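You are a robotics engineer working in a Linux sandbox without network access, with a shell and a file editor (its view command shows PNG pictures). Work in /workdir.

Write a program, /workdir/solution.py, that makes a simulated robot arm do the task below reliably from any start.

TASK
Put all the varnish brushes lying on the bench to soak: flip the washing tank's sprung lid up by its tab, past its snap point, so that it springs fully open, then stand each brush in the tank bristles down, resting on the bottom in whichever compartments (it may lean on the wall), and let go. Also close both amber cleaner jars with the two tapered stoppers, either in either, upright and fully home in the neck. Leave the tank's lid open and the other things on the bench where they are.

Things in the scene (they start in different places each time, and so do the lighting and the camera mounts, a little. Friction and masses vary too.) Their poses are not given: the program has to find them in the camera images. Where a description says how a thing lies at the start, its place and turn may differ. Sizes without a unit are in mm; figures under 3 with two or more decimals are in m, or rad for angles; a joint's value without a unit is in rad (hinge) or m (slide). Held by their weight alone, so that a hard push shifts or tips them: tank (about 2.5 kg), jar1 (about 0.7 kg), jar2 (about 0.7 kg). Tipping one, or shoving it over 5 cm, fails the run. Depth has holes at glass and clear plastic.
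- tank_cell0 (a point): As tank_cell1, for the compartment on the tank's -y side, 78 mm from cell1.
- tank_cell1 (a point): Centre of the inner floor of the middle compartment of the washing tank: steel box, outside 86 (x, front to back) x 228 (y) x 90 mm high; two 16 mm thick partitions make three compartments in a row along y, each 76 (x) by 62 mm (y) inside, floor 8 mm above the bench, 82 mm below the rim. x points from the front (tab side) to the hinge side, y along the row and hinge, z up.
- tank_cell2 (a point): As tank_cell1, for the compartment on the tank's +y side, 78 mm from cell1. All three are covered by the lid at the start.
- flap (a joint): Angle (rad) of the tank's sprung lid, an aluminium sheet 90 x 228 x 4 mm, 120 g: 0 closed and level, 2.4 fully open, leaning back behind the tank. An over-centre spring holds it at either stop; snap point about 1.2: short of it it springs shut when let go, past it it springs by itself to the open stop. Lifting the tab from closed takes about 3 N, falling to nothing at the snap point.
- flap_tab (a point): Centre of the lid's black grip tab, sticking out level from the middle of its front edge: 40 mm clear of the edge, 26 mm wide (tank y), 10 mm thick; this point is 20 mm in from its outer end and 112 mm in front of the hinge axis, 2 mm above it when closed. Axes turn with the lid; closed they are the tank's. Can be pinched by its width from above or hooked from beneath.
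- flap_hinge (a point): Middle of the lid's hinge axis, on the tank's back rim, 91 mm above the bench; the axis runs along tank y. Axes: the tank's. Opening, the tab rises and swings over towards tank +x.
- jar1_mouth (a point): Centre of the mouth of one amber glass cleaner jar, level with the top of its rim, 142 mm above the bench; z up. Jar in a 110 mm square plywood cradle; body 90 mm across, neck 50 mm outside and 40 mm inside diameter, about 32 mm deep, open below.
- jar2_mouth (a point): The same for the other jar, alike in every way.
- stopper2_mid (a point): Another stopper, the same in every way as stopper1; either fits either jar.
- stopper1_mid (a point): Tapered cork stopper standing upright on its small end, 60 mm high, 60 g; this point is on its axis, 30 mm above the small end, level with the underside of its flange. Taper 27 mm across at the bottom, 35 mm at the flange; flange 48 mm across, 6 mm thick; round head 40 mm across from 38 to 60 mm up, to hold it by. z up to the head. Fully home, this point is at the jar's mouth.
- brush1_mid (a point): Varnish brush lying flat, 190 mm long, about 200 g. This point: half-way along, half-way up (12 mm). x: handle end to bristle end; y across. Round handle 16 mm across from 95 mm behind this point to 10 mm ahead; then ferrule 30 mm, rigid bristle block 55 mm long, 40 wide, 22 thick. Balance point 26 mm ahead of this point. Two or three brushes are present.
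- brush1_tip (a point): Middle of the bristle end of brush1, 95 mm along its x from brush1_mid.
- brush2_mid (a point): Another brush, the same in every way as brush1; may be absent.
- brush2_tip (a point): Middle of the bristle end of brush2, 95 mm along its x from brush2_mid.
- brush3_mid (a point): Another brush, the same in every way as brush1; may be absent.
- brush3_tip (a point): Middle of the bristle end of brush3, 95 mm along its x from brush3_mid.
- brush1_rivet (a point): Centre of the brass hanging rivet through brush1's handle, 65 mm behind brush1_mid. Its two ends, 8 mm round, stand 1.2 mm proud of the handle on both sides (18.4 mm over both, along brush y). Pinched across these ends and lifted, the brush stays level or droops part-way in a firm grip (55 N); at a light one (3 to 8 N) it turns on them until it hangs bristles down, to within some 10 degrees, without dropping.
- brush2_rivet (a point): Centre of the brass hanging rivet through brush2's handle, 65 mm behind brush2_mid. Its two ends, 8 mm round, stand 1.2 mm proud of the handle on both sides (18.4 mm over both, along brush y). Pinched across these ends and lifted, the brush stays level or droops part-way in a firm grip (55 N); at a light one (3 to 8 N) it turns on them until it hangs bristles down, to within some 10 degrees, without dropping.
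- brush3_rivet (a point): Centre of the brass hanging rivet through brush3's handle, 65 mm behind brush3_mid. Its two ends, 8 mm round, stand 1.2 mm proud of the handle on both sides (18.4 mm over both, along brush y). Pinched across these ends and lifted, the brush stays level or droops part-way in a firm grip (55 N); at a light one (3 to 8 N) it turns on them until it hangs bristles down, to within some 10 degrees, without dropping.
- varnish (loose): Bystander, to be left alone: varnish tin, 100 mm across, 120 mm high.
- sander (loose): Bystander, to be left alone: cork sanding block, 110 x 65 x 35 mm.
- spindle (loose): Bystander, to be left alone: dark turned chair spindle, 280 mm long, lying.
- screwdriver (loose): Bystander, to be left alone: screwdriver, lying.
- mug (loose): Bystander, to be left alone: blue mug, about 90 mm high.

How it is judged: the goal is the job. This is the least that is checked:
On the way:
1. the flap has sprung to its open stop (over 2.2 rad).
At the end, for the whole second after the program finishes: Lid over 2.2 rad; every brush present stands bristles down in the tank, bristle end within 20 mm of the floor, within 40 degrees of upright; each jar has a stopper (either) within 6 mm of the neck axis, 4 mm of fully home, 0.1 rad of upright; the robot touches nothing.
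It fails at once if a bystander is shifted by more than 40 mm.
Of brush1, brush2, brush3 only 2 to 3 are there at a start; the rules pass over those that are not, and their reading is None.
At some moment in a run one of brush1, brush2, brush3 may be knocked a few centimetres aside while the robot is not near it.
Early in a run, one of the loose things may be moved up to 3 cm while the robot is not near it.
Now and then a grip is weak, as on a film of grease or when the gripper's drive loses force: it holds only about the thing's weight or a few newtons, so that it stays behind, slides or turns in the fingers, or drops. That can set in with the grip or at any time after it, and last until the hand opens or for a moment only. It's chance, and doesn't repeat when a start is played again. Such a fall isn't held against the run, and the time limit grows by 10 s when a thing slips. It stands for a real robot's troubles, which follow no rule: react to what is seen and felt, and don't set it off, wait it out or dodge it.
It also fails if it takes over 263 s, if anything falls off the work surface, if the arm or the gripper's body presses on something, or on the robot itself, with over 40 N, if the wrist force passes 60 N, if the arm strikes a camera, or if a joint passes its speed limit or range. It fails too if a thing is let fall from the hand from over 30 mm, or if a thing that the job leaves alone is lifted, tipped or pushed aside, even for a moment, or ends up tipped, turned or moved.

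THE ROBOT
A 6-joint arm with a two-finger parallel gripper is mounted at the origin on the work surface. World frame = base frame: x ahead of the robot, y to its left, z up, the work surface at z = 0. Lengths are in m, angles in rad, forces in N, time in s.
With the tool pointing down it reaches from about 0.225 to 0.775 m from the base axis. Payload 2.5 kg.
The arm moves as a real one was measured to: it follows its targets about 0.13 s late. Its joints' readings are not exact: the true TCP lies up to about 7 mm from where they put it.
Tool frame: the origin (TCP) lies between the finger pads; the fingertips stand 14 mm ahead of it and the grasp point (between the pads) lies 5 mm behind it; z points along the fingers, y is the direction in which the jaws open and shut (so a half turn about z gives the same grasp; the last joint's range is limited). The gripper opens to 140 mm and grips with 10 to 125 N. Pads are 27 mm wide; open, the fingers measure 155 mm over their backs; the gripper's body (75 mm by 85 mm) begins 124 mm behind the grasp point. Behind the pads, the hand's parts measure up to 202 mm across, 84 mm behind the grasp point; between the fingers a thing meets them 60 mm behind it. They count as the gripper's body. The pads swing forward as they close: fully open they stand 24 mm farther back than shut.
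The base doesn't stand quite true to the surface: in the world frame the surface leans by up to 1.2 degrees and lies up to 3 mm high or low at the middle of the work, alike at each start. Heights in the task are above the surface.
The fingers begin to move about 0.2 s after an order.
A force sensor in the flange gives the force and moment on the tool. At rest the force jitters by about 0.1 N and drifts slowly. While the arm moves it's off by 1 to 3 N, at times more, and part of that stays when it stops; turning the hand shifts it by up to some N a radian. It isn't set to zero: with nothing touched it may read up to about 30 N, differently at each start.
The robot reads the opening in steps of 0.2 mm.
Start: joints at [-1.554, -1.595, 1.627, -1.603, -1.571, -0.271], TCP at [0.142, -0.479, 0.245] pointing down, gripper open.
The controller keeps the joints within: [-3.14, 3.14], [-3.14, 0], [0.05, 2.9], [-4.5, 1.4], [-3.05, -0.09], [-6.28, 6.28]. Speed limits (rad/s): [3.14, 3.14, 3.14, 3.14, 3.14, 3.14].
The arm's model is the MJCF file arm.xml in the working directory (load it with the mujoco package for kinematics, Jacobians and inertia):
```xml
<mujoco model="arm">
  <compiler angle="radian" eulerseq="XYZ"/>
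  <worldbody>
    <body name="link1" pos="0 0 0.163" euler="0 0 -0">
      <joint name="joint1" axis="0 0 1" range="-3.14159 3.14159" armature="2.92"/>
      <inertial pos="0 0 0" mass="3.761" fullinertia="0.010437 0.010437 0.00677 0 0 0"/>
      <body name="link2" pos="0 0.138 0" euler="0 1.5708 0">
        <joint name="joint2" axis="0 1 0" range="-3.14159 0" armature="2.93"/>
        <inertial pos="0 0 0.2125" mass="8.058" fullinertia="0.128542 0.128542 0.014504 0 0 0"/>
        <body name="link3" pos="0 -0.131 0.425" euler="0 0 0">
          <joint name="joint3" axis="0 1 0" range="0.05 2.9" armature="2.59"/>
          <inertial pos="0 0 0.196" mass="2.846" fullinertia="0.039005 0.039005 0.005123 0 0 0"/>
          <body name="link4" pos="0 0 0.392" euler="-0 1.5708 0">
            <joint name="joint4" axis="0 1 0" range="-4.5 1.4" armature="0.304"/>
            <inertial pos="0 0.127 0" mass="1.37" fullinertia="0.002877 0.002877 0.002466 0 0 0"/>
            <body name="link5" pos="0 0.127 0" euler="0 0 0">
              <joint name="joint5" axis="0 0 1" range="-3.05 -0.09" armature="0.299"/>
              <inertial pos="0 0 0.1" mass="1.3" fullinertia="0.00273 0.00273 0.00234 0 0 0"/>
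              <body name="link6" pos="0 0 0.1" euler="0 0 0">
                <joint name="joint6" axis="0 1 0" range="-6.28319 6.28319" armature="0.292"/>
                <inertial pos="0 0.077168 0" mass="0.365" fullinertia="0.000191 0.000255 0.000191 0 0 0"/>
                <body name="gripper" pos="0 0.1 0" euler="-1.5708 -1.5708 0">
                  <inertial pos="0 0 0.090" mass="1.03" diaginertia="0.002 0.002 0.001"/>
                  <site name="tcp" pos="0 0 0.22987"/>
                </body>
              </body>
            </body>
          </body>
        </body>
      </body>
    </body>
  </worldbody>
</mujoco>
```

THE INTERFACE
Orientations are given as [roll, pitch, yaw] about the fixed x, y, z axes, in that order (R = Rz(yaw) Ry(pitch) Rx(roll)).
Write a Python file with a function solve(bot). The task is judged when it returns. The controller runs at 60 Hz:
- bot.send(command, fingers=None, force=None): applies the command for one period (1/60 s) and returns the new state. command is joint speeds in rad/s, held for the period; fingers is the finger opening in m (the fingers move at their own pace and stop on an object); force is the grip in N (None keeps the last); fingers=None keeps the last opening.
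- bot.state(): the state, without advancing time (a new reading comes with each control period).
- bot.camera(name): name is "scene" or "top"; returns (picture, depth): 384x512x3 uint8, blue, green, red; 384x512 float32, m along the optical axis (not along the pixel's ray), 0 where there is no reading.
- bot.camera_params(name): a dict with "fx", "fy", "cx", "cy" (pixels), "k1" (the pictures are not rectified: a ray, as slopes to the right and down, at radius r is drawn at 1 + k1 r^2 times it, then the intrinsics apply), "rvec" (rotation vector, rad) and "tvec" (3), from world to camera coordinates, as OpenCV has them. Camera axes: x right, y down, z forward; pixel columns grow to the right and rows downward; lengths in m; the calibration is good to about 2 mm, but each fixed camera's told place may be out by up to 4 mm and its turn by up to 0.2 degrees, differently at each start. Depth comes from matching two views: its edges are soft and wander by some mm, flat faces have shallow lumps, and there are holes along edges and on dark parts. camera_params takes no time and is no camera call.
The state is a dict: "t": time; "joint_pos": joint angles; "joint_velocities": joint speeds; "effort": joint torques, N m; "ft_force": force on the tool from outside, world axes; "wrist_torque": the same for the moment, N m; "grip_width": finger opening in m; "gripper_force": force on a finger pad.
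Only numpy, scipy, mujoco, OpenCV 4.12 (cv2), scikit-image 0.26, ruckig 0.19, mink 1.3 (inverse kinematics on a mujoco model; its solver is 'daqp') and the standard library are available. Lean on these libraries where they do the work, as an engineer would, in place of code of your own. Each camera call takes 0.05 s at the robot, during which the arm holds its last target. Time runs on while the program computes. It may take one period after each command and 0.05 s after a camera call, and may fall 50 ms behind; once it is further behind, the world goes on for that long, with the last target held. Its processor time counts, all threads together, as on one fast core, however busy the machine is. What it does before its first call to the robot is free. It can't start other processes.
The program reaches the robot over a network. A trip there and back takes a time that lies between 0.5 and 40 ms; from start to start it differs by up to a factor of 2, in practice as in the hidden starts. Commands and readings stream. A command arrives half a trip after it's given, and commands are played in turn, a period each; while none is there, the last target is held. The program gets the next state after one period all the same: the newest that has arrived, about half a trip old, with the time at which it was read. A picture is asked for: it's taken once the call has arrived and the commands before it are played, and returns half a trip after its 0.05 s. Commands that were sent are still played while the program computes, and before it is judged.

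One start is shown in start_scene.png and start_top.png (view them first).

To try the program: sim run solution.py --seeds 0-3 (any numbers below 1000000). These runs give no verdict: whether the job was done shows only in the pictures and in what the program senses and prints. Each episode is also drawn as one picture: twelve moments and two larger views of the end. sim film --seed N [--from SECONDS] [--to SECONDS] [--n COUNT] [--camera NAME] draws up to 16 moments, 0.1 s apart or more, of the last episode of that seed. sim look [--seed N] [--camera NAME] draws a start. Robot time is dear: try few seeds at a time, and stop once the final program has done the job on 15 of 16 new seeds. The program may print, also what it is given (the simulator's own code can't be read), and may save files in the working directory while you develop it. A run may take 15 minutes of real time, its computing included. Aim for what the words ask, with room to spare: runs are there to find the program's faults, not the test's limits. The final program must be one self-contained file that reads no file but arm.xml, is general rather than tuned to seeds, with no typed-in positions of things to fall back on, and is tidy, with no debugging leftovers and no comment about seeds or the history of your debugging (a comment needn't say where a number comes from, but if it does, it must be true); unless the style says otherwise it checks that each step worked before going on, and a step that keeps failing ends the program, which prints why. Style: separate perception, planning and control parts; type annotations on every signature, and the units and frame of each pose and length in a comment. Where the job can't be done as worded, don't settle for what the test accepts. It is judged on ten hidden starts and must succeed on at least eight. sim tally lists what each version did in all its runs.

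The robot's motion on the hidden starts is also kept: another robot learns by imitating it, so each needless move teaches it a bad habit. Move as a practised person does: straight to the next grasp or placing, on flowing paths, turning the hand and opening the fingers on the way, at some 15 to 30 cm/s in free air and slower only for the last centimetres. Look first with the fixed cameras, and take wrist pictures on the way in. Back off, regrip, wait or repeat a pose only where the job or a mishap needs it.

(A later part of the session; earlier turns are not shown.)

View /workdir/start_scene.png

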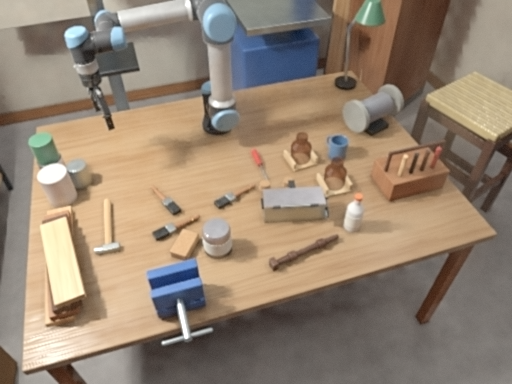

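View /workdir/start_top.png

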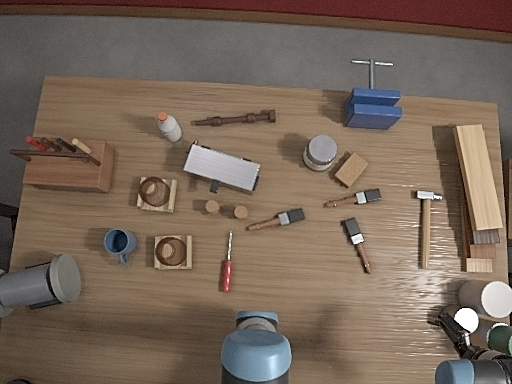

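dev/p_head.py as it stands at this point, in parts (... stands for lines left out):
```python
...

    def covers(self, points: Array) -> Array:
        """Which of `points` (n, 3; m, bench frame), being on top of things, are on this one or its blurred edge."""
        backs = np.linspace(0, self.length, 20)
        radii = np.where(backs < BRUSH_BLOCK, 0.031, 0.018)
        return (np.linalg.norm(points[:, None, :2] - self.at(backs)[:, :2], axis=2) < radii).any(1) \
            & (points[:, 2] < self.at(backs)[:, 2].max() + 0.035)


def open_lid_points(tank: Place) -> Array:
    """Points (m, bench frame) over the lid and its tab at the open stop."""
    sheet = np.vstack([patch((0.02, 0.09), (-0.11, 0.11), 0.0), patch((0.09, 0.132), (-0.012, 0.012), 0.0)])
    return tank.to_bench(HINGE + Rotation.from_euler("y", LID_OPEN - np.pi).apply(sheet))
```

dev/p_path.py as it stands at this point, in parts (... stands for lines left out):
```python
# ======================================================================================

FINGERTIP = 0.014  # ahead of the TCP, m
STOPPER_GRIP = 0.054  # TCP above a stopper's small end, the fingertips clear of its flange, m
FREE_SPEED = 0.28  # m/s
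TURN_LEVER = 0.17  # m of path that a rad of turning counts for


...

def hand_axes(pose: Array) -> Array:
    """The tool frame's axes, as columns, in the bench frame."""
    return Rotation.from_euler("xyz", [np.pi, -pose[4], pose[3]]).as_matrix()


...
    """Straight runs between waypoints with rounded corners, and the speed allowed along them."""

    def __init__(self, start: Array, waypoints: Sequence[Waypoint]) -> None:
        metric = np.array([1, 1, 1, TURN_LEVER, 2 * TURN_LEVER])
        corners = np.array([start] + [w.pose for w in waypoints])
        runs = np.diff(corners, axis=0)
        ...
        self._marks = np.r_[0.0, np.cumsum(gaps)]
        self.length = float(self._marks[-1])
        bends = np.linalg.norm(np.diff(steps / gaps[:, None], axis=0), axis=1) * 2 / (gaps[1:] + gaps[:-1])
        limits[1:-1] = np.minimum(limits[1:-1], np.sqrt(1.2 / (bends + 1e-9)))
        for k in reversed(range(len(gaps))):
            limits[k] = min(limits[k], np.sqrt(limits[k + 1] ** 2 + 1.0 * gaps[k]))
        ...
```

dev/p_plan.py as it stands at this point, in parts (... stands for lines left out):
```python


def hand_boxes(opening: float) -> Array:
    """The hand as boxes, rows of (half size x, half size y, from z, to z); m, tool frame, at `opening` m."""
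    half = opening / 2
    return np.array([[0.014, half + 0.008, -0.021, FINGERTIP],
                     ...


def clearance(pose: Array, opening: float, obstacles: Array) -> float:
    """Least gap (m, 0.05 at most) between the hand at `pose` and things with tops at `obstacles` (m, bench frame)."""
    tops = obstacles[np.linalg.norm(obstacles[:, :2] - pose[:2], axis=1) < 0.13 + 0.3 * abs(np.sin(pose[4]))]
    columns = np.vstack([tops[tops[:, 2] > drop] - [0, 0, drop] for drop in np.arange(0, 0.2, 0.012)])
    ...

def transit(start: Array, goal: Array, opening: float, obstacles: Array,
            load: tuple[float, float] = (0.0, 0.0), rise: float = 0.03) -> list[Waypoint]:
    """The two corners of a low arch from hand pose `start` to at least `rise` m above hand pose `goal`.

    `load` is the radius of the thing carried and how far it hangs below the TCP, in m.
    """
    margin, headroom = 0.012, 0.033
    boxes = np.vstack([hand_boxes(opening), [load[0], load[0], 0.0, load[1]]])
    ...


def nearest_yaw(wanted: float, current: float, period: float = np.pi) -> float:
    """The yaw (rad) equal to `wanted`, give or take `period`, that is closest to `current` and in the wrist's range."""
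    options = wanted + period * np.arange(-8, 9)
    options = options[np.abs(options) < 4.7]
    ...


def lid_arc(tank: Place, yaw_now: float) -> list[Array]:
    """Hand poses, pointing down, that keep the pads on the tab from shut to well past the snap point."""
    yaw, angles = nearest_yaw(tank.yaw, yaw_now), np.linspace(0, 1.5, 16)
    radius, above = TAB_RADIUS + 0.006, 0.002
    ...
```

```bash
cd /workdir; python - <<'E'
s=open('dev/p_perc.py').read()
a=s.index('def find_upright_stoppers');b=s.index('def find_lying_stoppers')
s=s[:a]+'''def find_upright_stoppers(view: View) -> list[Thing]:
    """The stoppers that stand on the bench. One that stands on its head looks the same from above."""
    rings = ((0.020, STOPPER_LENGTH), (0.024, 0.036))
    edges = np.vstack([np.column_stack([circle(radius, height), circle(1.0, 0.0)[:, :2]]) for radius, height in rings])
    stoppers = []
    for mask in blobs(view.between(STOPPER_LENGTH - 0.012, STOPPER_LENGTH + 0.010) & ~view.grey, 5, 35):
        points = view.camera.at_height(mask, STOPPER_LENGTH)
        guess = Place(points.mean(0) * [1, 1, 0])
        _, length, width = bounding_box(points)
        around = view.sample(view.height, guess.to_bench(circle(0.034, 0.03)))
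        if (length < 0.052 and width > 0.016 and np.median(around) < 0.025 and in_reach(guess.pos)
                and abs(np.percentile(view.height[mask], 75) - STOPPER_LENGTH) < 0.006):
            stoppers.append(Thing(fit_edges(view, guess, edges, 0.004, 0.0).pos, DOWN, STOPPER_LENGTH))
    return stoppers


'''+s[b:]
s=s.replace("        ridge = np.minimum(heights, 0.022).mean(1)\n","        ridge = np.maximum(1 - np.abs(heights - 0.019) / 0.019, 0).mean(1)\n")
s=s.replace("ridge[best] > 0.009 and np.percentile(heights[best], 90) < 0.025","ridge[best] > 0.35 and np.percentile(heights[best], 35) < 0.020")
s=s.replace("np.r_[-12:13, 168:193]","np.r_[-8:9, 172:189]")
s=s.replace("        best = np.argmax(ridge * (shine > 1))\n","        best = np.argmax(ridge * (shine > 1))\n        DBG.append(('flat', *np.round([length * 1e3, width * 1e3, shine[best], ridge[best], np.percentile(heights[best], 35) * 1e3], 2), middles[0].round(2)))  # DBG\n")
s=s.replace("wide and step < 0.009","wide and step < 0.012")
s=s.replace("abs(base[0]) < 0.07 and abs(base[1] - CELLS[cell]) < 0.045 and end[2] > 0.145","abs(base[0]) < 0.075 and abs(base[1] - CELLS[cell]) < 0.045 and end[2] > 0.142")
s=s.replace("for yaw in np.radians(np.arange(0, 360, 20))]","for yaw in np.radians(np.arange(0, 360, 24))]")
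a=s.index('    def note_scenery');b=s.index('    def tops(self)')
s=s[:a]+'''    def fresh(self, view: View, known: Sequence[Thing]) -> Array:
        """Mask of the wood and cork in top view `view` that is neither scenery of the first view nor `known`."""
        if self._scenery is None:
            things = find_flat_brushes(self._first) + find_upright_stoppers(self._first)
            self._scenery = self._first.height * self._first.wood_apart_from(things)
        return view.wood_apart_from(known) & (view.height > self._scenery + 0.009)

'''+s[b:]
s=s.replace('''            self._tops = np.zeros_like(view.points)
''','''            self._first, self._tops = view, np.zeros_like(view.points)
''').replace('''        self._tops: Array | None''','''        self._first: View | None = None
        self._tops: Array | None''')
s=s.replace('''    def between(self''','''    def wood_apart_from(self, things: Sequence[Thing]) -> Array:
        """Mask of the wood and cork that stands up from the bench, less `things`."""
        mask = (self.height > 0.006) & ~self.grey
        for thing in things:
            mask[mask] = ~thing.covers(self.points[mask])
        return mask

    def between(self''')
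open('dev/p_perc.py','w').write(s)

s=open('dev/p_head.py').read()
a=s.index('        backs = np.linspace(0, self.length, 20)');b=s.index('def open_lid_points')
s=s[:a]+'''        backs = np.linspace(0, self.length, 20)
        spine, radii = self.at(backs), np.where(backs < BRUSH_BLOCK, 0.031, 0.018)
        near = (np.abs(points[:, :2] - spine[10, :2]).max(1) < 0.14) & (points[:, 2] < spine[:, 2].max() + 0.035)
        near[near] = (np.linalg.norm(points[near, None, :2] - spine[:, :2], axis=2) < radii).any(1)
        return near


'''+s[b:]
open('dev/p_head.py','w').write(s)

s=open('dev/old/p_path.py').read()
s=s.replace("STOPPER_GRIP = 0.054  # TCP above a stopper's small end, the fingertips clear of its flange, m\n","")
s=s.replace("FREE_SPEED = 0.28  # m/s\n","PAD_HALF = 0.0135  # half a pad's width, m\nLIGHT_GRIP = 10.0  # N; the lightest there is, so that things can turn and give in the fingers\nFIRM_GRIP = 60.0  # N\nFREE_SPEED = 0.28  # m/s\n")
s=s.replace("TURN_LEVER, 2 * TURN_LEVER]","TURN_LEVER, 1.5 * TURN_LEVER]")
s=s.replace("    return Rotation.from_euler(\"xyz\", [np.pi, -pose[4], pose[3]]).as_matrix()","    return Rotation.from_euler(\"xyz\", [np.pi, -pose[4], pose[3]]).as_matrix()")
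s=s.replace("np.sqrt(1.2 / (bends","np.sqrt(1.4 / (bends")
open('dev/p_path.py','w').write(s)

s=open('dev/old/p_ctrl.py').read()
s=s.replace('''    @property
    def width''','''    @property
    def joints(self) -> Array:
        """The joint angles last ordered, rad."""
        return self._target.q

    @property
    def width''')
s=s.replace("        self.pose = hand_pose(self.tcp, np.arctan2(axes[1, 0], axes[0, 0]))  # the last one ordered","        self.pose = hand_pose(self.tcp, bearing(axes[:, 0]))  # the last one ordered")
s=s.replace("self._grip = 10.0  # N","self._grip = LIGHT_GRIP")
s=s.replace('''    def _wrench(self) -> Array:
''','''    def _wrench(self) -> Array:
        """The raw force (N) and moment (N m), world axes."""
''')
a=s.index("    def feel_down");b=s.index("    def pinch")
s=s[:a]+'''    def feel_down(self, lowest: float, creep_from: float, speed: float, until: Callable[[], bool],
                  give_way: bool = False) -> bool:
        """Lower the hand until it is pushed up, and tell whether that came before TCP height `lowest` (m) and `until`.

        It goes at `speed` (m/s), slowing to a creep by TCP height `creep_from` (m). With `give_way` it
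        yields to pushes from the side on what it holds.
        """
        self.tare()
        while self.pose[2] > lowest and not until():
            limit = min(speed, np.sqrt(CREEP ** 2 + 0.6 * max(self.pose[2] - creep_from, 0.0)))
            self.speed = min(limit, self.speed + 0.5 * ACCELERATION * PERIOD)
            moment = self.wrench()[3:]
            push = np.array([-moment[1], moment[0]]) / SENSOR_LEVER  # N; far less noisy than the force reading
            size = np.linalg.norm(push) + 1e-9
            give = push / size * min(0.012 * max(size - 0.25, 0.0), 0.02) * give_way
            self.step(shifted(self.pose, np.array([*give, -self.speed]) * PERIOD))
            if self.wrench()[2] > TOUCH + 20 * self.speed:
                self._stop_dead(0.0)
                return True
        self._stop_dead(0.0)
        return False

'''+s[b:]
s=s.replace("SENSOR_TO_TCP = 0.33  # the wrist moment is taken about a point this far behind the TCP, m","CREEP = 0.018  # m/s\nTOUCH = 2.5  # N\nSENSOR_LEVER = 0.37  # from the point that the wrist moment is taken about to a held stopper's tip, m")
s=s.replace("self.wait(0.9, lambda: self.state[\"gripper_force\"] > 0.7 * grip or","self.wait(0.9, lambda: self.state[\"gripper_force\"] > 0.7 * grip or")
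open('dev/p_ctrl.py','w').write(s)
E
cat > dev/p_plan.py <<'E'


@dataclass(frozen=True, eq=False)
class Hold:
    """How a thing sits in the hand.

    `point` (m, tool frame) is the gripped point of its axis. From there its tip is `reach` m away, at
    `angle` rad from the tool's z axis towards its x axis. It stays within `radius` m of that line.
    """

    point: Array
    reach: float
    angle: float
    radius: float

    @property
    def axis(self) -> Array:
        """Unit vector towards the tip, tool frame."""
        return np.array([np.sin(self.angle), 0.0, np.cos(self.angle)])

    def pose(self, tip: Array, yaw: float, slope: float = 0.0) -> Array:
        """The hand pose that puts the tip at `tip` (m, bench frame), the axis `slope` rad from plumb towards `yaw`."""
        pose = hand_pose(tip, yaw, slope - self.angle)
        return shifted(pose, -hand_axes(pose) @ (self.point + self.reach * self.axis))

    def shape(self) -> Array:
        """Points (n, 3) round the thing; m, tool frame."""
        rings = np.vstack([circle(self.radius, 0.0, 16), circle(self.radius / 2, 0.0, 8)])
        rings = Rotation.from_euler("y", self.angle).apply(rings)
        return (self.point + np.outer(np.linspace(0, self.reach, 8), self.axis) + rings[:, None]).reshape(-1, 3)


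@dataclass(frozen=True, eq=False)
class Grasp:
    """A way to take `thing`: come to hand pose `pose`, `opening` m open, and close to `width` m with `grip` N."""

    thing: Thing
    pose: Array
    opening: float
    width: float
    grip: float
    hold: Hold
    gap: float  # to the nearest other thing, m
    hangs: bool = False  # the thing swings down about the grip as it is lifted


@dataclass(frozen=True, eq=False)
class Plan:
    """A grasp, and the hand's `yaw` (rad) for putting the thing in place, or else the hand pose for laying it aside."""

    grasp: Grasp
    yaw: float
    lay_down: Array | None = None


def nearest_yaw(wanted: float, current: float, period: float = np.pi) -> float:
    """The yaw (rad) equal to `wanted`, give or take `period`, that is closest to `current` and in the wrist's range."""
    options = wanted + period * np.arange(-8, 9)
    options = options[np.abs(options) < 4.7]
    return float(options[np.argmin(np.abs(options - current))])


def lowest_tcp(tilt: float) -> float:
    """The TCP height (m) at which the fingertips, at `tilt` rad, just clear the bench."""
    return 0.0025 + FINGERTIP * np.cos(tilt) + PAD_HALF * abs(np.sin(tilt))


def hand_boxes(opening: float) -> Array:
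    """The hand as boxes, rows of (half size x, half size y, from z, to z); m, tool frame, at `opening` m."""
    half = opening / 2
    return np.array([[PAD_HALF, half + 0.008, -0.021, FINGERTIP],
                     [PAD_HALF, half + 0.014, -0.046, -0.021],
                     [0.018, half + 0.032, -0.096, -0.046],
                     [0.022, max(half + 0.032, 0.064), -0.130, -0.096],
                     [0.045, 0.050, -0.330, -0.129]])


def clearance(pose: Array, opening: float, obstacles: Array) -> float:
    """Least gap (m, 0.05 at most) between the hand at `pose` and things with tops at `obstacles` (m, bench frame)."""
    axes = hand_axes(pose)
    lean = -0.15 * axes[:2, 2]
    tops = obstacles[np.linalg.norm(obstacles[:, :2] - pose[:2] - lean, axis=1) < 0.12 + np.linalg.norm(lean)]
    columns = np.vstack([tops[tops[:, 2] > drop] + drop * DOWN for drop in np.arange(0, 0.2, 0.012)])
    local = (columns - pose[:3]) @ axes
    gaps = [np.linalg.norm(np.maximum(np.abs(local - [0, 0, (low + high) / 2]) - [x, y, (high - low) / 2], 0), axis=1)
            for x, y, low, high in hand_boxes(opening)]
    return float(np.min(gaps, initial=0.05))


def transit(start: Array, goal: Array, opening: float, obstacles: Array, rise: float,
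            hold: Hold | None = None) -> list[Waypoint]:
    """The two corners of a low arch from hand pose `start` to at least `rise` m above hand pose `goal`.

    The hand is `opening` m open and carries `hold`; `obstacles` are tops of things (m, bench frame).
    """
    cell, margin, headroom = 0.005, 0.015, 0.033
    grid = np.zeros((400, 400), np.float32)  # heights from -1 m to 1 m in x and y

    def index(points: Array) -> tuple[Array, Array]:
        return tuple(np.clip(points[:, :2] / cell + 200.5, 0, 399).astype(int).T)

    np.maximum.at(grid, index(obstacles), obstacles[:, 2])
    grid = ndimage.maximum_filter(grid, 2 * round(margin / cell) + 1)
    shape = np.vstack([np.stack(np.meshgrid(np.linspace(-x, x, 5), np.linspace(-y, y, 9), np.linspace(low, high, 4)),
                                -1).reshape(-1, 3) for x, y, low, high in hand_boxes(opening)]
                      + ([hold.shape()] if hold else []))
    shares = np.linspace(0, 1, 41)
    needed = np.zeros(len(shares))
    for k, share in enumerate(shares):
        pose = start + share * (goal - start)
        offsets = shape @ hand_axes(pose).T
        needed[k] = headroom + np.max(grid[index(pose[:3] + offsets)] - offsets[:, 2])

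    # The lowest straight run that stays above `needed` and does not dive too steeply.
    firsts = max(needed[0], start[2]) + np.arange(0, 0.16, 0.01)
    lasts = ((needed - np.outer(firsts, 1 - shares))[:, 1:] / shares[1:]).max(1)
    lasts = np.maximum(np.maximum(lasts, goal[2] + rise), firsts - 0.7 * np.linalg.norm((goal - start)[:2]))
    best = np.argmin(firsts + lasts)
    return [Waypoint(shifted(start, [0, 0, firsts[best] - start[2]])),
            Waypoint(shifted(goal, [0, 0, lasts[best] - goal[2]]))]


def lid_arc(tank: Place, yaw_now: float) -> list[Array]:
    """Hand poses, pointing down, that keep the pads on the tab from shut to well past the snap point."""
    yaw, radius, above = nearest_yaw(tank.yaw, yaw_now), TAB_RADIUS + 0.006, 0.002
    return [hand_pose(tank.to_bench(HINGE + [above * np.sin(a) - radius * np.cos(a), 0,
                                             radius * np.sin(a) + above * np.cos(a) + 0.002]), yaw)
            for a in np.linspace(0, 1.5, 16)]


def look_out(pose: Array, turn: float) -> Array:
    """A hand pose `turn` rad round the base from hand pose `pose`, where the arm hides other things from above."""
    return hand_pose(0.42 * heading(np.clip(bearing(pose) + turn, -1.25, 1.0)) - 0.22 * DOWN, pose[3])


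def next_stopper(stoppers: Sequence[Thing], jars: Sequence[Array], tcp: Array) -> list[tuple[Thing, Array]]:
    """The pairs of a stopper and a jar to begin with, the shortest round from `tcp` first; m, bench frame."""
    def length(order: tuple[Sequence[Thing], Sequence[Array]]) -> float:
        stops = [tcp] + [stop for stopper, jar in zip(*order) for stop in (stopper.tip, jar)]
        return float(np.linalg.norm(np.diff(stops, axis=0)[:, :2], axis=1).sum())

    return [(s[0], j[0]) for s, j in sorted(product(permutations(stoppers), permutations(jars)), key=length)]


class Planner:
    """Chooses grasps for an arm at `joints` (rad) and hand pose `pose`, among tops of things at `obstacles`."""

    LEAST_GAP = 0.003  # m

    def __init__(self, model: mujoco.MjModel, joints: Array, pose: Array, obstacles: Array) -> None:
        self._model, self._joints, self._pose, self._obstacles = model, joints, pose, obstacles

    def _others(self, thing: Thing) -> Array:
        """The obstacles (m, bench frame) apart from `thing`."""
        return self._obstacles[~thing.covers(self._obstacles)]

    def _grasps(self, thing: Thing, backs: Iterable[float], leans: Iterable[float], openings: Sequence[float],
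                width: float, grip: float) -> Iterator[Grasp]:
        """Grasps with room for the hand, `backs` m from the tip, the fingers pointing `leans` rad towards it."""
        others = self._others(thing)
        if abs(thing.axis[2]) < 0.95:
            headings = [bearing(thing.axis)]
        else:
            headings = self._pose[3] + np.radians(sorted(range(-165, 181, 15), key=abs))
        for lean, back, towards, opening in product(leans, backs, headings, openings):
            yaw = nearest_yaw(towards, self._pose[3])
            pose = hand_pose(thing.at(back), yaw, lean * np.sign(np.cos(yaw - towards)))
            pose[2] = max(pose[2], lowest_tcp(lean))
            gap = clearance(pose, opening, others)
            if gap > self.LEAST_GAP:
                point, axis = np.array([thing.at(back) - pose[:3], thing.axis]) @ hand_axes(pose)
                hold = Hold(point, back, float(np.arctan2(axis[0], axis[2])), 0.025)
                yield Grasp(thing, pose, opening, width, grip, hold, gap)

    def _can_do(self, grasp: Grasp, end: Array) -> bool:
        """Whether the whole arm can go to `grasp` and on to hand pose `end`, clear of itself and of things."""
        others = self._others(grasp.thing)
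        path = Path(self._pose, transit(self._pose, grasp.pose, grasp.opening, others, 0.05) + [Waypoint(grasp.pose, blend=0)]
                    + transit(grasp.pose, end, grasp.opening, others, 0.13, grasp.hold) + [Waypoint(end)])
        arm = mink.Configuration(self._model, self._joints)
        task = mink.FrameTask("tcp", "site", position_cost=1.0, orientation_cost=0.3)
        limits = [mink.ConfigurationLimit(self._model, min_distance_from_limits=0.15)]
        tall = others[others[:, 2] > 0.04]
        for distance in np.arange(0, path.length + 0.02, 0.02):
            pose = path.pose_at(distance)
            task.set_target(mink.SE3.from_rotation_and_translation(mink.SO3.from_matrix(hand_axes(pose)), pose[:3]))
            speeds = mink.solve_ik(arm, [task], 1.0, "daqp", damping=1e-6, limits=limits)
            arm.integrate_inplace(speeds, 1.0)
            elbow = arm.q[2]
            if (np.abs(speeds).max() > 0.16 or not 0.3 < elbow < 2.55
                    or np.linalg.norm(arm.data.site_xpos[0] - pose[:3]) > 0.008):
                return False
            for joint in arm.data.xpos[4:7]:
                above = np.maximum(joint[2] - tall[:, 2], 0)
                if joint[2] < 0.1 or np.hypot(np.linalg.norm(tall[:, :2] - joint[:2], axis=1), above).min() < 0.09:
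                    return False
        return True

    def _turn_upright(self, grasps: Iterable[Grasp], tip: Array, yaws: Array) -> Plan | None:
        """The first of `grasps` with which the hand can stand the thing on `tip` (m, bench frame) at one of `yaws`."""
        for grasp in grasps:
            if abs(grasp.hold.angle) > 1.15:
                continue
            options = [nearest_yaw(yaw, grasp.pose[3], 2 * np.pi) for yaw in yaws]
            for yaw in sorted(options, key=lambda option: abs(option - grasp.pose[3])):
                end = grasp.hold.pose(tip, yaw)
                if clearance(end, grasp.opening, self._others(grasp.thing)) > 0.005 and self._can_do(grasp, end):
                    return Plan(grasp, yaw)
        return None

    def _lay_aside(self, grasps: Iterable[Grasp]) -> Plan | None:
        """The first of `grasps` with which the hand can lay the thing down in the open, its tip towards the base."""
        for grasp in grasps:
            others, hold = self._others(grasp.thing), grasp.hold
            slope = np.copysign(np.pi / 2, hold.angle)
            spots = [Place(radius * heading(angle), angle) for radius in (0.33, 0.4) for angle in np.arange(-1.0, 0.7, 0.15)]
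            for spot in sorted(spots, key=lambda place: np.linalg.norm(place.pos - grasp.thing.tip)):
                x, y, _ = spot.to_local(others).T
                if np.any((x > -0.04) & (x < grasp.thing.length + 0.08) & (np.abs(y) < 0.065)):
                    continue
                yaw = nearest_yaw(spot.yaw + np.pi * (slope > 0), grasp.pose[3], 2 * np.pi)
                end = hold.pose(spot.pos - 0.024 * DOWN, yaw, slope)
                if clearance(end, grasp.opening, others) > 0.01 and self._can_do(grasp, end):
                    return Plan(grasp, yaw, end)
        return None

    def pinch_rivet(self, brush: Thing, tank: Place) -> Plan | None:
        """Let a flat brush swing down about its rivet; the hand is narrowed or tilted only where room is short."""
        if brush.ready:
            for grasp in self._grasps(brush, [BRUSH_RIVET], (0, 0.25, -0.25, 0.5, -0.5), (0.042, 0.032), 0.0175, LIGHT_GRIP):
                # Friction on the rivet leaves the bristles trailing a little.
                hold = replace(grasp.hold, angle=np.copysign(0.11, grasp.hold.angle), radius=0.035)
                return Plan(replace(grasp, hold=hold, hangs=True), nearest_yaw(tank.yaw, grasp.pose[3]))
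        return None

    def turn_brush(self, brush: Thing, tank: Place, foot: Array) -> Plan | None:
        """Take a brush firmly by the handle and turn the wrist to stand it at `foot` (m, bench frame), or lay it aside."""
        backs, openings = (0.125, 0.145, 0.11, 0.165), (0.042, 0.032)
        return (self._turn_upright(self._grasps(brush, backs, (0.75, 0.5, 0.25), openings, 0.015, FIRM_GRIP),
                                   foot, tank.yaw + np.pi / 2 * np.arange(4))
                or self._lay_aside(self._grasps(brush, (0.103, 0.125), (0, -0.3, 0.3, -0.6), openings, 0.015, FIRM_GRIP)))

    def take_stopper(self, stopper: Thing, foot: Array) -> Plan | None:
        """Take a standing stopper by the head, the hand turned no further than room here and at `foot` asks."""
        if not stopper.ready:
            return None
        others, best = self._others(stopper), None
        for opening in (0.066, 0.056):
            for grasp in self._grasps(stopper, [0.054], [0.0], [opening], 0.0382, LIGHT_GRIP):
                seated = shifted(grasp.hold.pose(foot, grasp.pose[3]), [0, 0, 0.005])
                far = others[np.linalg.norm(others[:, :2] - foot[:2], axis=1) > 0.05]
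                grasp = replace(grasp, gap=min(grasp.gap, clearance(seated, opening, far)))
                if grasp.gap > 0.012:
                    return Plan(grasp, grasp.pose[3])
                if grasp.gap > (best.gap if best else self.LEAST_GAP):
                    best = grasp
        return best and Plan(best, best.pose[3])

    def turn_stopper(self, stopper: Thing, foot: Array) -> Plan | None:
        """Take a fallen stopper and turn the wrist to stand it at `foot` (m, bench frame), or lay it aside."""
        if stopper.axis[2] > 0.9:
            return self._lay_aside(self._grasps(stopper, [0.004], [0.8], [0.06], 0.030, LIGHT_GRIP))
        return (self._turn_upright(self._grasps(stopper, [0.060], (0.75, 0.5), (0.066, 0.056), 0.0382, LIGHT_GRIP),
                                   foot, np.radians(np.arange(0, 360, 30)))
                or self._lay_aside(self._grasps(stopper, [0.033], (0, -0.35, 0.35, -0.7), (0.07, 0.06), 0.047, LIGHT_GRIP)))
E
cat > dev/p_job.py <<'E'

# ======================================================================================
# The job: look, plan, act, check
# ======================================================================================

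TRIES = 5  # at one step
SEATED_TIP = JAR_MOUTH - STOPPER_SEAT  # height of a seated stopper's tip, m


class Mishap(Exception):
    """A step went wrong in a way that another try can mend; the hand is empty."""

    def __init__(self, what: str, look_again: bool = True) -> None:
        super().__init__(what)
        self.look_again = look_again


def merged(seen: list[Thing], hidden: list[Thing], count: int) -> list[Thing]:
    """The things `seen`, made up to `count` with those of the `hidden` that are least likely to be the same ones."""
    def apart(old: Thing) -> float:
        return min((float(np.linalg.norm(old.tip - new.tip)) for new in seen), default=1.0)

    hidden = sorted((old for old in hidden if apart(old) > 0.02), key=apart, reverse=True)
    return seen + hidden[:max(count - len(seen), 0)]


class Job:
    """What is known of the bench (all in m, bench frame), and the steps that change it."""

    def __init__(self, model: mujoco.MjModel, eyes: Eyes, arm: Arm) -> None:
        self.model, self.eyes, self.arm = model, eyes, arm
        view = eyes.from_above(arm.wrist, arm.tcp, arm.width)
        self.tank = find_closed_tank(view)
        self.jars = find_jars(view)
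        if self.tank is None or len(self.jars) != 2:
            raise JobFailed("the closed tank and two jars are not to be seen")
        eyes.align(self.tank)
        self.brushes = find_flat_brushes(view)  # those that are not yet in the tank
        self.stoppers = find_upright_stoppers(view)  # those that are not yet in a jar
        self.brush_count = int(np.clip(len(self.brushes), 2, 3))
        self.lid_open = False
        self.cell_used = [False] * len(CELLS)
        self.jar_closed = [False] * len(self.jars)
        self.misjudged: list[Thing] = []  # things that looked ready and did not feel so

    @property
    def brushes_left(self) -> int:
        return self.brush_count - sum(self.cell_used)

    @property
    def jars_left(self) -> int:
        return self.jar_closed.count(False)

    def say(self, text: str) -> None:
        print(f"{self.arm.state['t']:5.1f} s: {text}")

    # ---------------------------------------------------------------- knowing

    def look(self, for_strays: bool = False) -> View:
        """Look from above, and bring up to date whatever the arm does not hide."""
        view = self.eyes.from_above(self.arm.wrist, self.arm.tcp, self.arm.width)
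        self._update_jars(view)
        flat = [brush for brush in find_flat_brushes(view) if view.shows(brush.outline())
                and np.any(np.abs(self.tank.to_local(brush.at(0.04))[:2]) > LID_HALF)]
        self._update_tank(view, len(flat))
        if any(all(np.linalg.norm(new.tip - old.tip) > 0.01 for old in self.brushes) for new in flat):
            self.say("DBG a brush has moved")
            self.stoppers = []  # a brush that has moved may have pushed them
        self._update_brushes(view, flat, for_strays)
        self._update_stoppers(view, for_strays)
        return view

    def _update_jars(self, view: View) -> None:
        for seen in find_jars(view):
            k = int(np.argmin(np.linalg.norm(np.array(self.jars) - seen, axis=1)))
            if not self.jar_closed[k] and view.shows(seen + circle(0.05, 0.06)) and not jar_is_closed(view, seen):
                if np.linalg.norm(seen - self.jars[k]) > 0.001: self.say(f"DBG jar moved {((seen - self.jars[k]) * 1e3).round(1)}")
                self.jars[k] = seen
        for k, jar in enumerate(self.jars):
            if view.shows(jar + circle(0.02, SEATED_TIP + STOPPER_LENGTH)):
                self.jar_closed[k] = jar_is_closed(view, jar)

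    def _update_tank(self, view: View, on_bench: int) -> None:
        """`on_bench` is how many brushes `view` shows lying about."""
        if not view.shows(self.tank.to_bench(patch((-0.05, 0.1), (-0.11, 0.11), 0.11))):
            return
        standing = cells_in_use(view, self.tank)
        if not any(self.cell_used + standing):
            tank = find_closed_tank(view) or follow_open_tank(view, self.tank)
            if np.linalg.norm(tank.pos - self.tank.pos) > 0.004:
                self.say(f"DBG tank moved {((tank.pos - self.tank.pos) * 1e3).round(1)} {tank.yaw - self.tank.yaw:.3f}")
                self.tank = tank
        self.lid_open = lid_is_open(view, self.tank)
        if standing != self.cell_used or not self.lid_open: self.say(f"DBG cells {standing} lid {self.lid_open}")
        if on_bench > self.brushes_left:
            self.cell_used = standing
            self.brush_count = min(max(self.brush_count, on_bench + sum(standing)), len(CELLS))
        else:
            self.cell_used = [felt or seen for felt, seen in zip(self.cell_used, standing)]

    def _was_misjudged(self, thing: Thing) -> bool:
        return any(old.length == thing.length and np.linalg.norm(old.tip - thing.tip) < 0.015 for old in self.misjudged)

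    def _update_brushes(self, view: View, flat: list[Thing], for_strays: bool) -> None:
        hidden = [old for old in self.brushes if not view.shows(old.outline()) and not brush_has_moved(view, old)]
        self.brushes = merged(flat, hidden, self.brushes_left)
        while for_strays and len(self.brushes) < self.brushes_left:
            stray = find_stray_brush(view, self.eyes.fresh(view, self.brushes))
            if stray is None or not view.shows(stray.outline()):
                break
            self.say(f"DBG stray {stray}")
            self.brushes.append(stray)
        self.brushes = [replace(brush, ready=False) if self._was_misjudged(brush) else brush for brush in self.brushes]

    def _update_stoppers(self, view: View, for_strays: bool) -> None:
        seen = [Thing(stopper.at(STOPPER_LENGTH), -DOWN, STOPPER_LENGTH, ready=False)
                if self._was_misjudged(stopper) else stopper for stopper in find_upright_stoppers(view)]
        if for_strays and len(seen) < self.jars_left:
            seen += find_lying_stoppers(view, self.eyes.fresh(view, self.brushes + seen))
        seen = [stopper for stopper in seen if view.shows(stopper.outline())]
        for s in seen:  # DBG
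            if all(np.linalg.norm(s.tip - o.tip) > 0.004 for o in self.stoppers): self.say(f"DBG new stopper {s}")
        self.stoppers = merged(seen, [old for old in self.stoppers if not view.shows(old.outline())], self.jars_left)

    def obstacles(self) -> Array:
        """Tops of things (m, bench frame): as seen, plus the glass and what has been put up out of sight."""
        points = [self.eyes.tops()]
        for jar, closed in zip(self.jars, self.jar_closed):
            points += [jar + circle(radius, height) for height, radius in JAR_PROFILE[1:]]
            if closed:
                points.append(jar + circle(0.02, SEATED_TIP + STOPPER_LENGTH))
        if self.lid_open:
            points.append(open_lid_points(self.tank)[::3])
        points += [self.tank.to_bench(circle(0.01, TANK_FLOOR + BRUSH_LENGTH, 8) + [0, y, 0]) for y in CELLS[self.cell_used]]
        return np.vstack(points)

    def planner(self) -> Planner:
        return Planner(self.model, self.arm.joints, self.arm.pose, self.obstacles())

    def all_accounted_for(self) -> bool:
        """Whether the places of all the things needed next are known."""
        if self.brushes_left:
            return len(self.brushes) >= self.brushes_left
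        return len(self.stoppers) >= self.jars_left

    def survey(self) -> None:
        """After a mishap, move the arm out of the top camera's way until the things needed next are found at rest."""
        arm = self.arm
        self.stoppers = []
        for turn in (-0.55, -0.6, 2.3):
            aside = look_out(arm.pose, turn)
            arm.follow(transit(arm.pose, aside, arm.opening, self.obstacles(), 0.0))
            self.look(for_strays=True)
            if self.all_accounted_for():
                break
        for _ in range(10):
            rolling = [stopper for stopper in self.stoppers if not stopper.ready]
            if not rolling:
                break
            arm.wait(0.3)
            self.look(for_strays=True)
            if all(any(np.linalg.norm(old.tip - new.tip) < 0.002 for new in self.stoppers) for old in rolling):
                break

    # ---------------------------------------------------------------- moves shared by the steps

    def come_in(self, pose: Array, opening: float, short: float) -> None:
        """Go to `short` m above hand pose `pose`, still moving, and set the fingers to `opening` m on the way."""
        arm, start = self.arm, self.arm.pose
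        above = shifted(pose, [0, 0, short])
        if np.linalg.norm((pose - start) * [1, 1, 0, 0.1, 0.1]) < 0.01:
            path = []
        else:
            path = transit(start, pose, max(opening, arm.opening), self.obstacles(), short + 0.02)
            path.append(Waypoint(shifted(above, [0, 0, 0.002]), blend=0.0))

        def set_fingers() -> bool:
            if np.linalg.norm((arm.pose - start)[:2]) > 0.03 or np.linalg.norm((arm.pose - pose)[:2]) < 0.05:
                arm.fingers(opening)
            return False

        arm.follow(path + [Waypoint(above, 0.055 if path else 0.15)], set_fingers, 0.055 if path else 0.0)
        arm.wait(0.5, lambda: abs(arm.width - opening) < 0.003) if abs(arm.width - opening) >= 0.003 else None

    def go_down(self, pose: Array) -> None:
        """The last centimetres to hand pose `pose`."""
        arm = self.arm
        aside = (pose - arm.pose)[:2]
        if np.linalg.norm(aside) > 0.004:
            arm.wait(PERIOD)
            arm.follow([Waypoint(shifted(arm.pose, [*aside, 0.0]), 0.15)])
        if arm.move_guarded(Waypoint(pose, 0.06), 7.0):
            raise Mishap("the fingers met something on the way down")

    def close_on(self, grasp: Grasp) -> None:
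        """Go the last centimetres to `grasp` and close the fingers, looking round meanwhile; check what they hold."""
        arm, thing = self.arm, grasp.thing
        self.go_down(grasp.pose)
        arm.fingers(0.0, grasp.grip)
        arm.wait(2 * PERIOD)
        self.look()
        self.brushes = [brush for brush in self.brushes if np.linalg.norm(brush.tip - thing.tip) > 0.015]
        self.stoppers = [stopper for stopper in self.stoppers if np.linalg.norm(stopper.tip - thing.tip) > 0.015]
        width = arm.pinch(grasp.grip)
        self.say(f"DBG pinch {width:.4f} want {grasp.width} gap {grasp.gap:.3f} tilt {grasp.pose[4]:.2f} open {grasp.opening}")
        if abs(width - grasp.width) > (0.001 if grasp.hangs else 0.004):
            if thing.ready and 0.65 < width / grasp.width < 1:
                self.misjudged.append(thing)
            arm.release(grasp.opening)
            raise Mishap(f"the fingers closed to {width * 1e3:.1f} mm, not {grasp.width * 1e3:.1f}")

    def dropped(self, grasp: Grasp) -> bool:
        return self.arm.width < 0.6 * grasp.width

    def carry(self, grasp: Grasp, hold: Hold, goal: Array, last: Sequence[Waypoint] = (), end_speed: float = 0.0,
              until: Callable[[], bool] = lambda: False) -> bool:
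        """Carry what is held to hand pose `goal` and on through `last`; tell whether `until` stopped that."""
        arm = self.arm
        obstacles = self.obstacles()
        path = transit(arm.pose, goal, arm.width, obstacles[~grasp.thing.covers(obstacles)], 0.015, hold)
        path[0] = replace(path[0], speed=0.2)
        if grasp.hangs:
            path[0] = replace(path[0], pose=shifted(path[0].pose, [0, 0, max(
                grasp.pose[2] + BRUSH_RIVET + 0.04 - path[0].pose[2], 0.0)]))
        heights = []

        def watch() -> bool:
            heights.append(arm.tcp[2])
            return self.dropped(grasp) or until()

        stopped = arm.follow([*path, Waypoint(goal, blend=0.0), *last], watch, end_speed)
        if self.dropped(grasp):
            arm.release(grasp.opening)
            stayed = grasp.hangs and grasp.thing.tip[2] < 0.015 and max(heights) < grasp.pose[2] + 0.035
            if stayed:
                self.brushes.append(grasp.thing)
            raise Mishap("it stayed behind" if stayed else "it slipped out of the fingers", look_again=not stayed)
        return stopped

    def lay_aside(self, plan: Plan) -> None:
        """Lay what is held down on the open bench, for a better grasp."""
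        arm, grasp, end = self.arm, plan.grasp, plan.lay_down
        self.carry(grasp, grasp.hold, shifted(end, [0, 0, 0.02]))
        arm.feel_down(max(end[2] - 0.016, lowest_tcp(end[4])), end[2] + 0.006, 0.04, lambda: self.dropped(grasp))
        arm.release(grasp.opening)
        self.survey()

    # ---------------------------------------------------------------- the steps

    def open_lid(self) -> None:
        """Pinch the tab and swing the lid past its snap point."""
        arm = self.arm
        self.come_in(lid_arc(self.tank, arm.pose[3])[0], 0.05, 0.032)
        tank = follow_closed_tank(self.eyes.from_front(), self.tank)
        if np.linalg.norm(tank.pos - self.tank.pos) > 0.003:
            self.say(f"DBG tank shift {((tank.pos - self.tank.pos) * 1e3).round(1)} {tank.yaw - self.tank.yaw:.3f}")
            self.tank = tank
        arc = lid_arc(self.tank, arm.pose[3])
        self.go_down(arc[0])
        if abs(arm.pinch(LIGHT_GRIP) - 0.026) > 0.004:
            arm.release(0.05)
            raise Mishap("the fingers missed the tab")
        slipped = arm.follow([Waypoint(pose, 0.16, 0.006) for pose in arc[1:]], lambda: arm.width < 0.02)
        arm.release(0.045)
        self.lid_open = not slipped or not lid_is_shut(self.eyes.from_front(), self.tank)
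        if not self.lid_open:
            raise Mishap("the tab slipped out of the fingers", look_again=False)

    def soak_brush(self) -> None:
        """Stand one brush in the empty compartment that is furthest from the brushes."""
        arm = self.arm
        view = self.look(for_strays=any(not brush.ready or brush.tip[2] != BRUSH_HALF_THICK for brush in self.brushes))
        if not self.brushes_left:
            return
        cell = self.cell_used.index(False)
        brushes = sorted(self.brushes, key=lambda brush: (-round(brush.at(0.1)[2] / 0.03), not view.shows(brush.outline()),
                                                          np.linalg.norm(brush.at(BRUSH_RIVET) - arm.tcp)))
        planner, foot = self.planner(), self.tank.to_bench([0, CELLS[cell], TANK_FLOOR])
        plan = (next(filter(None, (planner.pinch_rivet(brush, self.tank) for brush in brushes)), None)
                or next(filter(None, (planner.turn_brush(brush, self.tank, foot) for brush in brushes)), None))
        if plan is None:
            raise Mishap("there is no room to take a brush" if brushes else "a brush is not to be seen")

        self.come_in(plan.grasp.pose, plan.grasp.opening, 0.035)
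        front = self.eyes.from_front()
        if lid_is_shut(front, self.tank):
            self.lid_open = False
            raise Mishap("the lid is shut", look_again=False)
        if brush_has_moved(front, plan.grasp.thing):
            self.brushes = [brush for brush in self.brushes if brush is not plan.grasp.thing]
            raise Mishap("the brush has moved")
        self.close_on(plan.grasp)
        if plan.lay_down is not None:
            self.lay_aside(plan)
        else:
            self.stand_in_tank(plan, cell)

    def stand_in_tank(self, plan: Plan, cell: int) -> None:
        """Carry the held brush over compartment `cell`, make it plumb, lower it to the floor and let go."""
        arm, grasp, hold = self.arm, plan.grasp, plan.grasp.hold

        def over(height: float) -> Array:
            return hold.pose(self.tank.to_bench([0, CELLS[cell], height]), plan.yaw)

        if self.carry(grasp, hold, over(RIM_HEIGHT + 0.025), until=lambda: grasp.hangs and arm.width < grasp.width - 0.001):
            self.say("the brush slid off its rivet")
            self.carry(grasp, replace(hold, reach=BRUSH_LENGTH), over(RIM_HEIGHT + 0.045))
        arm.fingers(0.0, LIGHT_GRIP)
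        for attempt in range(TRIES):
            arm.wait(3 * PERIOD)
            if grasp.hangs or attempt:
                pivot = Place(arm.tcp + hand_axes(arm.pose) @ hold.point, plan.yaw)
                angle = hang_angle(self.eyes.from_front(), pivot) or 0.0
                self.say(f"DBG angle {angle:.3f} hold {hold.angle:.2f}")
                # The grip is springy: the brush follows a tilt of the hand only in part.
                hold = replace(hold, angle=hold.angle + 1.15 * angle)
            arm.follow([Waypoint(shifted(over(0.0), [0, 0, arm.pose[2] - 0.018 - over(0.0)[2]]), 0.14)], end_speed=0.07)
            floor = over(TANK_FLOOR)[2]
            touched = arm.feel_down(floor - 0.022, floor + 0.004, 0.11, lambda: self.dropped(grasp))
            self.say(f"DBG floor {touched} {(arm.tcp[2] - floor) * 1e3:.1f} w {arm.width:.4f}")
            if self.dropped(grasp):
                arm.release(0.04)
                raise Mishap("it slipped out of the fingers")
            if arm.tcp[2] < floor + 0.05:
                arm.release(0.04)
                self.cell_used[cell] = True
                return
            self.say("the brush met the rim")
            arm.follow([Waypoint(shifted(arm.pose, [0, 0, 0.03]))])
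            if attempt % 2:
                self.carry(grasp, hold, shifted(look_out(arm.pose, -0.7), [0, 0, 0.05]))
                self.look()
                cell = self.cell_used.index(False)
                self.carry(grasp, hold, over(RIM_HEIGHT + 0.035))
        raise JobFailed("a brush does not go into the tank")

    def close_jar(self) -> None:
        """Put one stopper in one jar."""
        arm = self.arm
        self.look(for_strays=any(not stopper.ready for stopper in self.stoppers))
        jars = [jar for jar, closed in zip(self.jars, self.jar_closed) if not closed]
        if not jars:
            return
        if not self.stoppers:
            raise Mishap("a stopper is not to be seen")
        planner, pairs = self.planner(), next_stopper(self.stoppers, jars, arm.tcp)
        for method, (stopper, jar) in product((planner.take_stopper, planner.turn_stopper), pairs):
            plan = method(stopper, jar - SEATED_TIP * DOWN)
            if plan:
                break
        else:
            raise Mishap("there is no room to take a stopper")
        k = next(k for k, other in enumerate(self.jars) if other is jar)
        self.come_in(plan.grasp.pose, plan.grasp.opening, 0.025 if stopper.ready else 0.045)
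        self.close_on(plan.grasp)
        if plan.lay_down is not None:
            self.lay_aside(plan)
        else:
            self.seat_in_jar(plan, k)

    def seat_in_jar(self, plan: Plan, k: int) -> None:
        """Carry the held stopper over jar `k`, let the neck guide it home and let go."""
        arm, grasp = self.arm, plan.grasp
        home = grasp.hold.pose(self.jars[k] - SEATED_TIP * DOWN, plan.yaw)
        above = shifted(home, [0, 0, STOPPER_SEAT + 0.012])
        self.carry(grasp, grasp.hold, shifted(above, [0, 0, 0.008]), [Waypoint(above, 0.04)], 0.04)
        for _ in range(TRIES):
            touched = arm.feel_down(home[2] - 0.01, home[2] + 0.003, 0.04, lambda: self.dropped(grasp), give_way=True)
            self.say(f"DBG home {touched} {(arm.tcp[2] - home[2]) * 1e3:.1f} w {arm.width:.4f} gave {((arm.pose - above)[:2] * 1e3).round(1)}")
            if self.dropped(grasp):
                arm.release(0.06)
                raise Mishap("it slipped out of the fingers")
            if arm.tcp[2] < home[2] + 0.022:
                arm.release(0.06)
                self.jar_closed[k] = True
                return
            side = arm.contact_side(grasp.hold.point + grasp.hold.reach * grasp.hold.axis)
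            self.say("the stopper met the rim")
            self.say(f"DBG side {side.round(2)}")
            above = shifted(above, -0.006 * side)
            arm.follow([Waypoint(shifted(arm.pose, [0, 0, 0.006]), 0.05, 0.003),
                        Waypoint(shifted(above, [0, 0, arm.pose[2] + 0.008 - above[2]]), 0.05)])
            arm.wait(0.25)
        raise JobFailed("a stopper does not go into its jar")

    def withdraw(self) -> None:
        """Lift the hand clear and take a last look."""
        self.arm.follow([Waypoint(shifted(self.arm.pose, [0, 0, 0.07]))])
        self.look()

    def next_step(self) -> Callable[[], None] | None:
        if not self.lid_open:
            return self.open_lid
        if self.brushes_left > 0:
            return self.soak_brush
        return self.close_jar if self.jars_left else None

    def run(self) -> None:
        """Do steps until nothing is left; give up when `TRIES` of them in a row bring no progress."""
        fruitless, best = 0, 0
        while step := self.next_step():
            try:
                step()
                if not self.next_step():
                    self.withdraw()
                trouble = "laying things aside does not help"
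            except Mishap as mishap:
                trouble = str(mishap)
                self.say(trouble)
                if mishap.look_again:
                    self.survey()
            progress = self.lid_open + sum(self.cell_used) + sum(self.jar_closed)
            fruitless, best = (0, progress) if progress > best else (fruitless + 1, best)
            if fruitless >= TRIES:
                raise JobFailed(trouble)
        self.say(f"done: lid open, {self.brush_count} brushes in the tank, both jars closed")


def solve(bot: Any) -> None:
    """Do the whole job with `bot`, or print why it was given up."""
    model = mujoco.MjModel.from_xml_path("arm.xml")
    try:
        Job(model, Eyes(bot), Arm(bot, model)).run()
    except JobFailed as failure:
        print(f"Gave up: {failure}")
E
python - <<'E'
s=open('/workdir/dev/p_ctrl.py').read()
s=s.replace('''    def pinch(''','''    def contact_side(self, tip: Array) -> Array:
        """Press lightly; gives the level unit vector (bench frame) from `tip` (m, tool frame) to where it touches."""
        self.step(shifted(self.pose, [0, 0, -0.0005]))
        self.wait(0.45)
        wrench = self.wrench(12)
        moment = wrench[3:] - np.cross(self.tcp + hand_axes(self.pose) @ tip - self.wrist, wrench[:3])
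        side = np.array([-moment[1], moment[0], 0.0])
        print('DBG contact', wrench.round(2), (side / wrench[2] * 1e3).round(1))
        return side / (np.linalg.norm(side) + 1e-9)

    def pinch(''')
open('/workdir/dev/p_ctrl.py','w').write(s)
s=open('/workdir/dev/p_job.py').read()
s=s.replace('''        arm.wait(0.5, lambda: abs(arm.width - opening) < 0.003) if abs(arm.width - opening) >= 0.003 else None
''','''        if abs(arm.width - opening) > 0.003:
            arm.wait(0.6, lambda: abs(arm.width - opening) < 0.003)
''')
s=s.replace('''        heights = []

        def watch() -> bool:
            heights.append(arm.tcp[2])
''','''        heights = []  # of the TCP until the watch ends, m

        def watch() -> bool:
            heights.append(arm.tcp[2])
''')
open('/workdir/dev/p_job.py','w').write(s)
E
bash dev/go.sh 17-20 | grep -v drawn
```

```text
seed 17: ran (39.54 s, 0.25 s of it while the program computed)
  peaks : {'wrist_N': 9.42, 'joint_speed': 0.39}
      9.4 s: DBG pinch 0.0175 want 0.0175 gap 0.027 tilt -0.00 open 0.042
     12.6 s: DBG angle -0.127 hold -0.11
     14.1 s: DBG floor True 4.0 w 0.0175
     18.5 s: DBG pinch 0.0175 want 0.0175 gap 0.050 tilt 0.00 open 0.042
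     21.6 s: DBG angle -0.252 hold 0.11
     23.4 s: DBG floor True 2.9 w 0.0175
     26.6 s: DBG pinch 0.0382 want 0.0382 gap 0.031 tilt 0.00 open 0.066
     30.5 s: DBG home True -0.2 w 0.0382 gave [ 0.1 -0.1]
     33.4 s: DBG pinch 0.0382 want 0.0382 gap 0.018 tilt 0.00 open 0.066
     37.2 s: DBG home True -0.2 w 0.0382 gave [ 0. -0.]
     38.1 s: done: lid open, 2 brushes in the tank, both jars closed
seed 18: ran (50.06 s, 0.31 s of it while the program computed)
  peaks : {'wrist_N': 9.18, 'joint_speed': 0.38}
      9.8 s: DBG pinch 0.0175 want 0.0175 gap 0.035 tilt 0.00 open 0.042
     13.2 s: DBG angle -0.011 hold 0.11
     14.8 s: DBG floor True -0.4 w 0.0175
     15.1 s: DBG a brush has moved
     15.1 s: DBG new stopper Thing(tip=array([ 0.57968636, -0.11480437,  0.        ]), axis=array([ 0.,  0., -1.]), length=0.06, ready=True)
     18.8 s: DBG new stopper Thing(tip=array([0.4824865 , 0.02529015, 0.        ]), axis=array([ 0.,  0., -1.]), length=0.06, ready=True)
     19.2 s: DBG pinch 0.0175 want 0.0175 gap 0.049 tilt 0.00 open 0.042
     22.2 s: DBG angle -0.053 hold 0.11
     23.8 s: DBG floor True 0.1 w 0.0175
     28.2 s: DBG pinch 0.0175 want 0.0175 gap 0.050 tilt 0.00 open 0.042
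     31.3 s: DBG angle -0.028 hold 0.11
     32.9 s: DBG floor True -0.6 w 0.0175
     36.3 s: DBG pinch 0.0382 want 0.0382 gap 0.033 tilt 0.00 open 0.066
     40.5 s: DBG home True -3.2 w 0.0382 gave [ 0.1 -0. ]
     43.9 s: DBG pinch 0.0382 want 0.0382 gap 0.024 tilt 0.00 open 0.066
     47.7 s: DBG home True -0.6 w 0.0382 gave [-0. -0.]
     48.6 s: done: lid open, 3 brushes in the tank, both jars closed
seed 19: ran (49.96 s, 0.31 s of it while the program computed)
  peaks : {'wrist_N': 9.99, 'joint_speed': 0.4}
     10.1 s: DBG pinch 0.0175 want 0.0175 gap 0.045 tilt -0.00 open 0.042
     14.1 s: DBG angle -0.115 hold -0.11
     15.8 s: DBG floor True -0.5 w 0.0175
     16.0 s: DBG a brush has moved
     19.7 s: DBG new stopper Thing(tip=array([ 0.47910075, -0.01336727,  0.        ]), axis=array([ 0.,  0., -1.]), length=0.06, ready=True)
     19.7 s: DBG new stopper Thing(tip=array([0.44475767, 0.07596242, 0.        ]), axis=array([ 0.,  0., -1.]), length=0.06, ready=True)
     20.0 s: DBG pinch 0.0175 want 0.0175 gap 0.049 tilt -0.00 open 0.042
     22.9 s: DBG angle -0.009 hold -0.11
     24.5 s: DBG floor True -0.6 w 0.0175
     28.4 s: DBG new stopper Thing(tip=array([ 0.47534788, -0.0149704 ,  0.        ]), axis=array([ 0.,  0., -1.]), length=0.06, ready=True)
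     28.7 s: DBG pinch 0.0175 want 0.0175 gap 0.050 tilt 0.00 open 0.042
     31.6 s: DBG angle -0.157 hold 0.11
     33.4 s: DBG floor True -0.2 w 0.0175
     36.6 s: DBG pinch 0.0382 want 0.0382 gap 0.029 tilt 0.00 open 0.066
     40.2 s: DBG home True -0.2 w 0.0382 gave [ 0.1 -0.2]
     43.2 s: DBG pinch 0.0382 want 0.0382 gap 0.023 tilt 0.00 open 0.066
     47.6 s: DBG home True -0.4 w 0.0382 gave [ 0.7 -2.8]
     48.5 s: done: lid open, 3 brushes in the tank, both jars closed
seed 20: ran (39.99 s, 0.27 s of it while the program computed)
  peaks : {'wrist_N': 13.54, 'joint_speed': 0.33}
      9.6 s: DBG a brush has moved
      9.6 s: DBG new stopper Thing(tip=array([0.51406253, 0.03678381, 0.        ]), axis=array([ 0.,  0., -1.]), length=0.06, ready=True)
      9.6 s: DBG new stopper Thing(tip=array([0.41603821, 0.12125649, 0.        ]), axis=array([ 0.,  0., -1.]), length=0.06, ready=True)
      9.9 s: DBG pinch 0.0175 want 0.0175 gap 0.050 tilt 0.00 open 0.042
     13.4 s: DBG angle -0.184 hold 0.11
     15.3 s: DBG floor True -0.5 w 0.0175
     19.3 s: DBG pinch 0.0175 want 0.0175 gap 0.050 tilt 0.00 open 0.042
     22.0 s: DBG angle -0.087 hold 0.11
     23.6 s: DBG floor True -0.2 w 0.0175
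     26.8 s: DBG pinch 0.0382 want 0.0382 gap 0.024 tilt 0.00 open 0.066
     30.4 s: DBG home True 7.1 w 0.0380 gave [-0.  -0.1]
     33.9 s: DBG pinch 0.0382 want 0.0382 gap 0.033 tilt 0.00 open 0.066
     37.6 s: DBG home True -0.5 w 0.0382 gave [ 0.4 -1.8]
     38.5 s: done: lid open, 2 brushes in the tank, both jars closed
4 run
```

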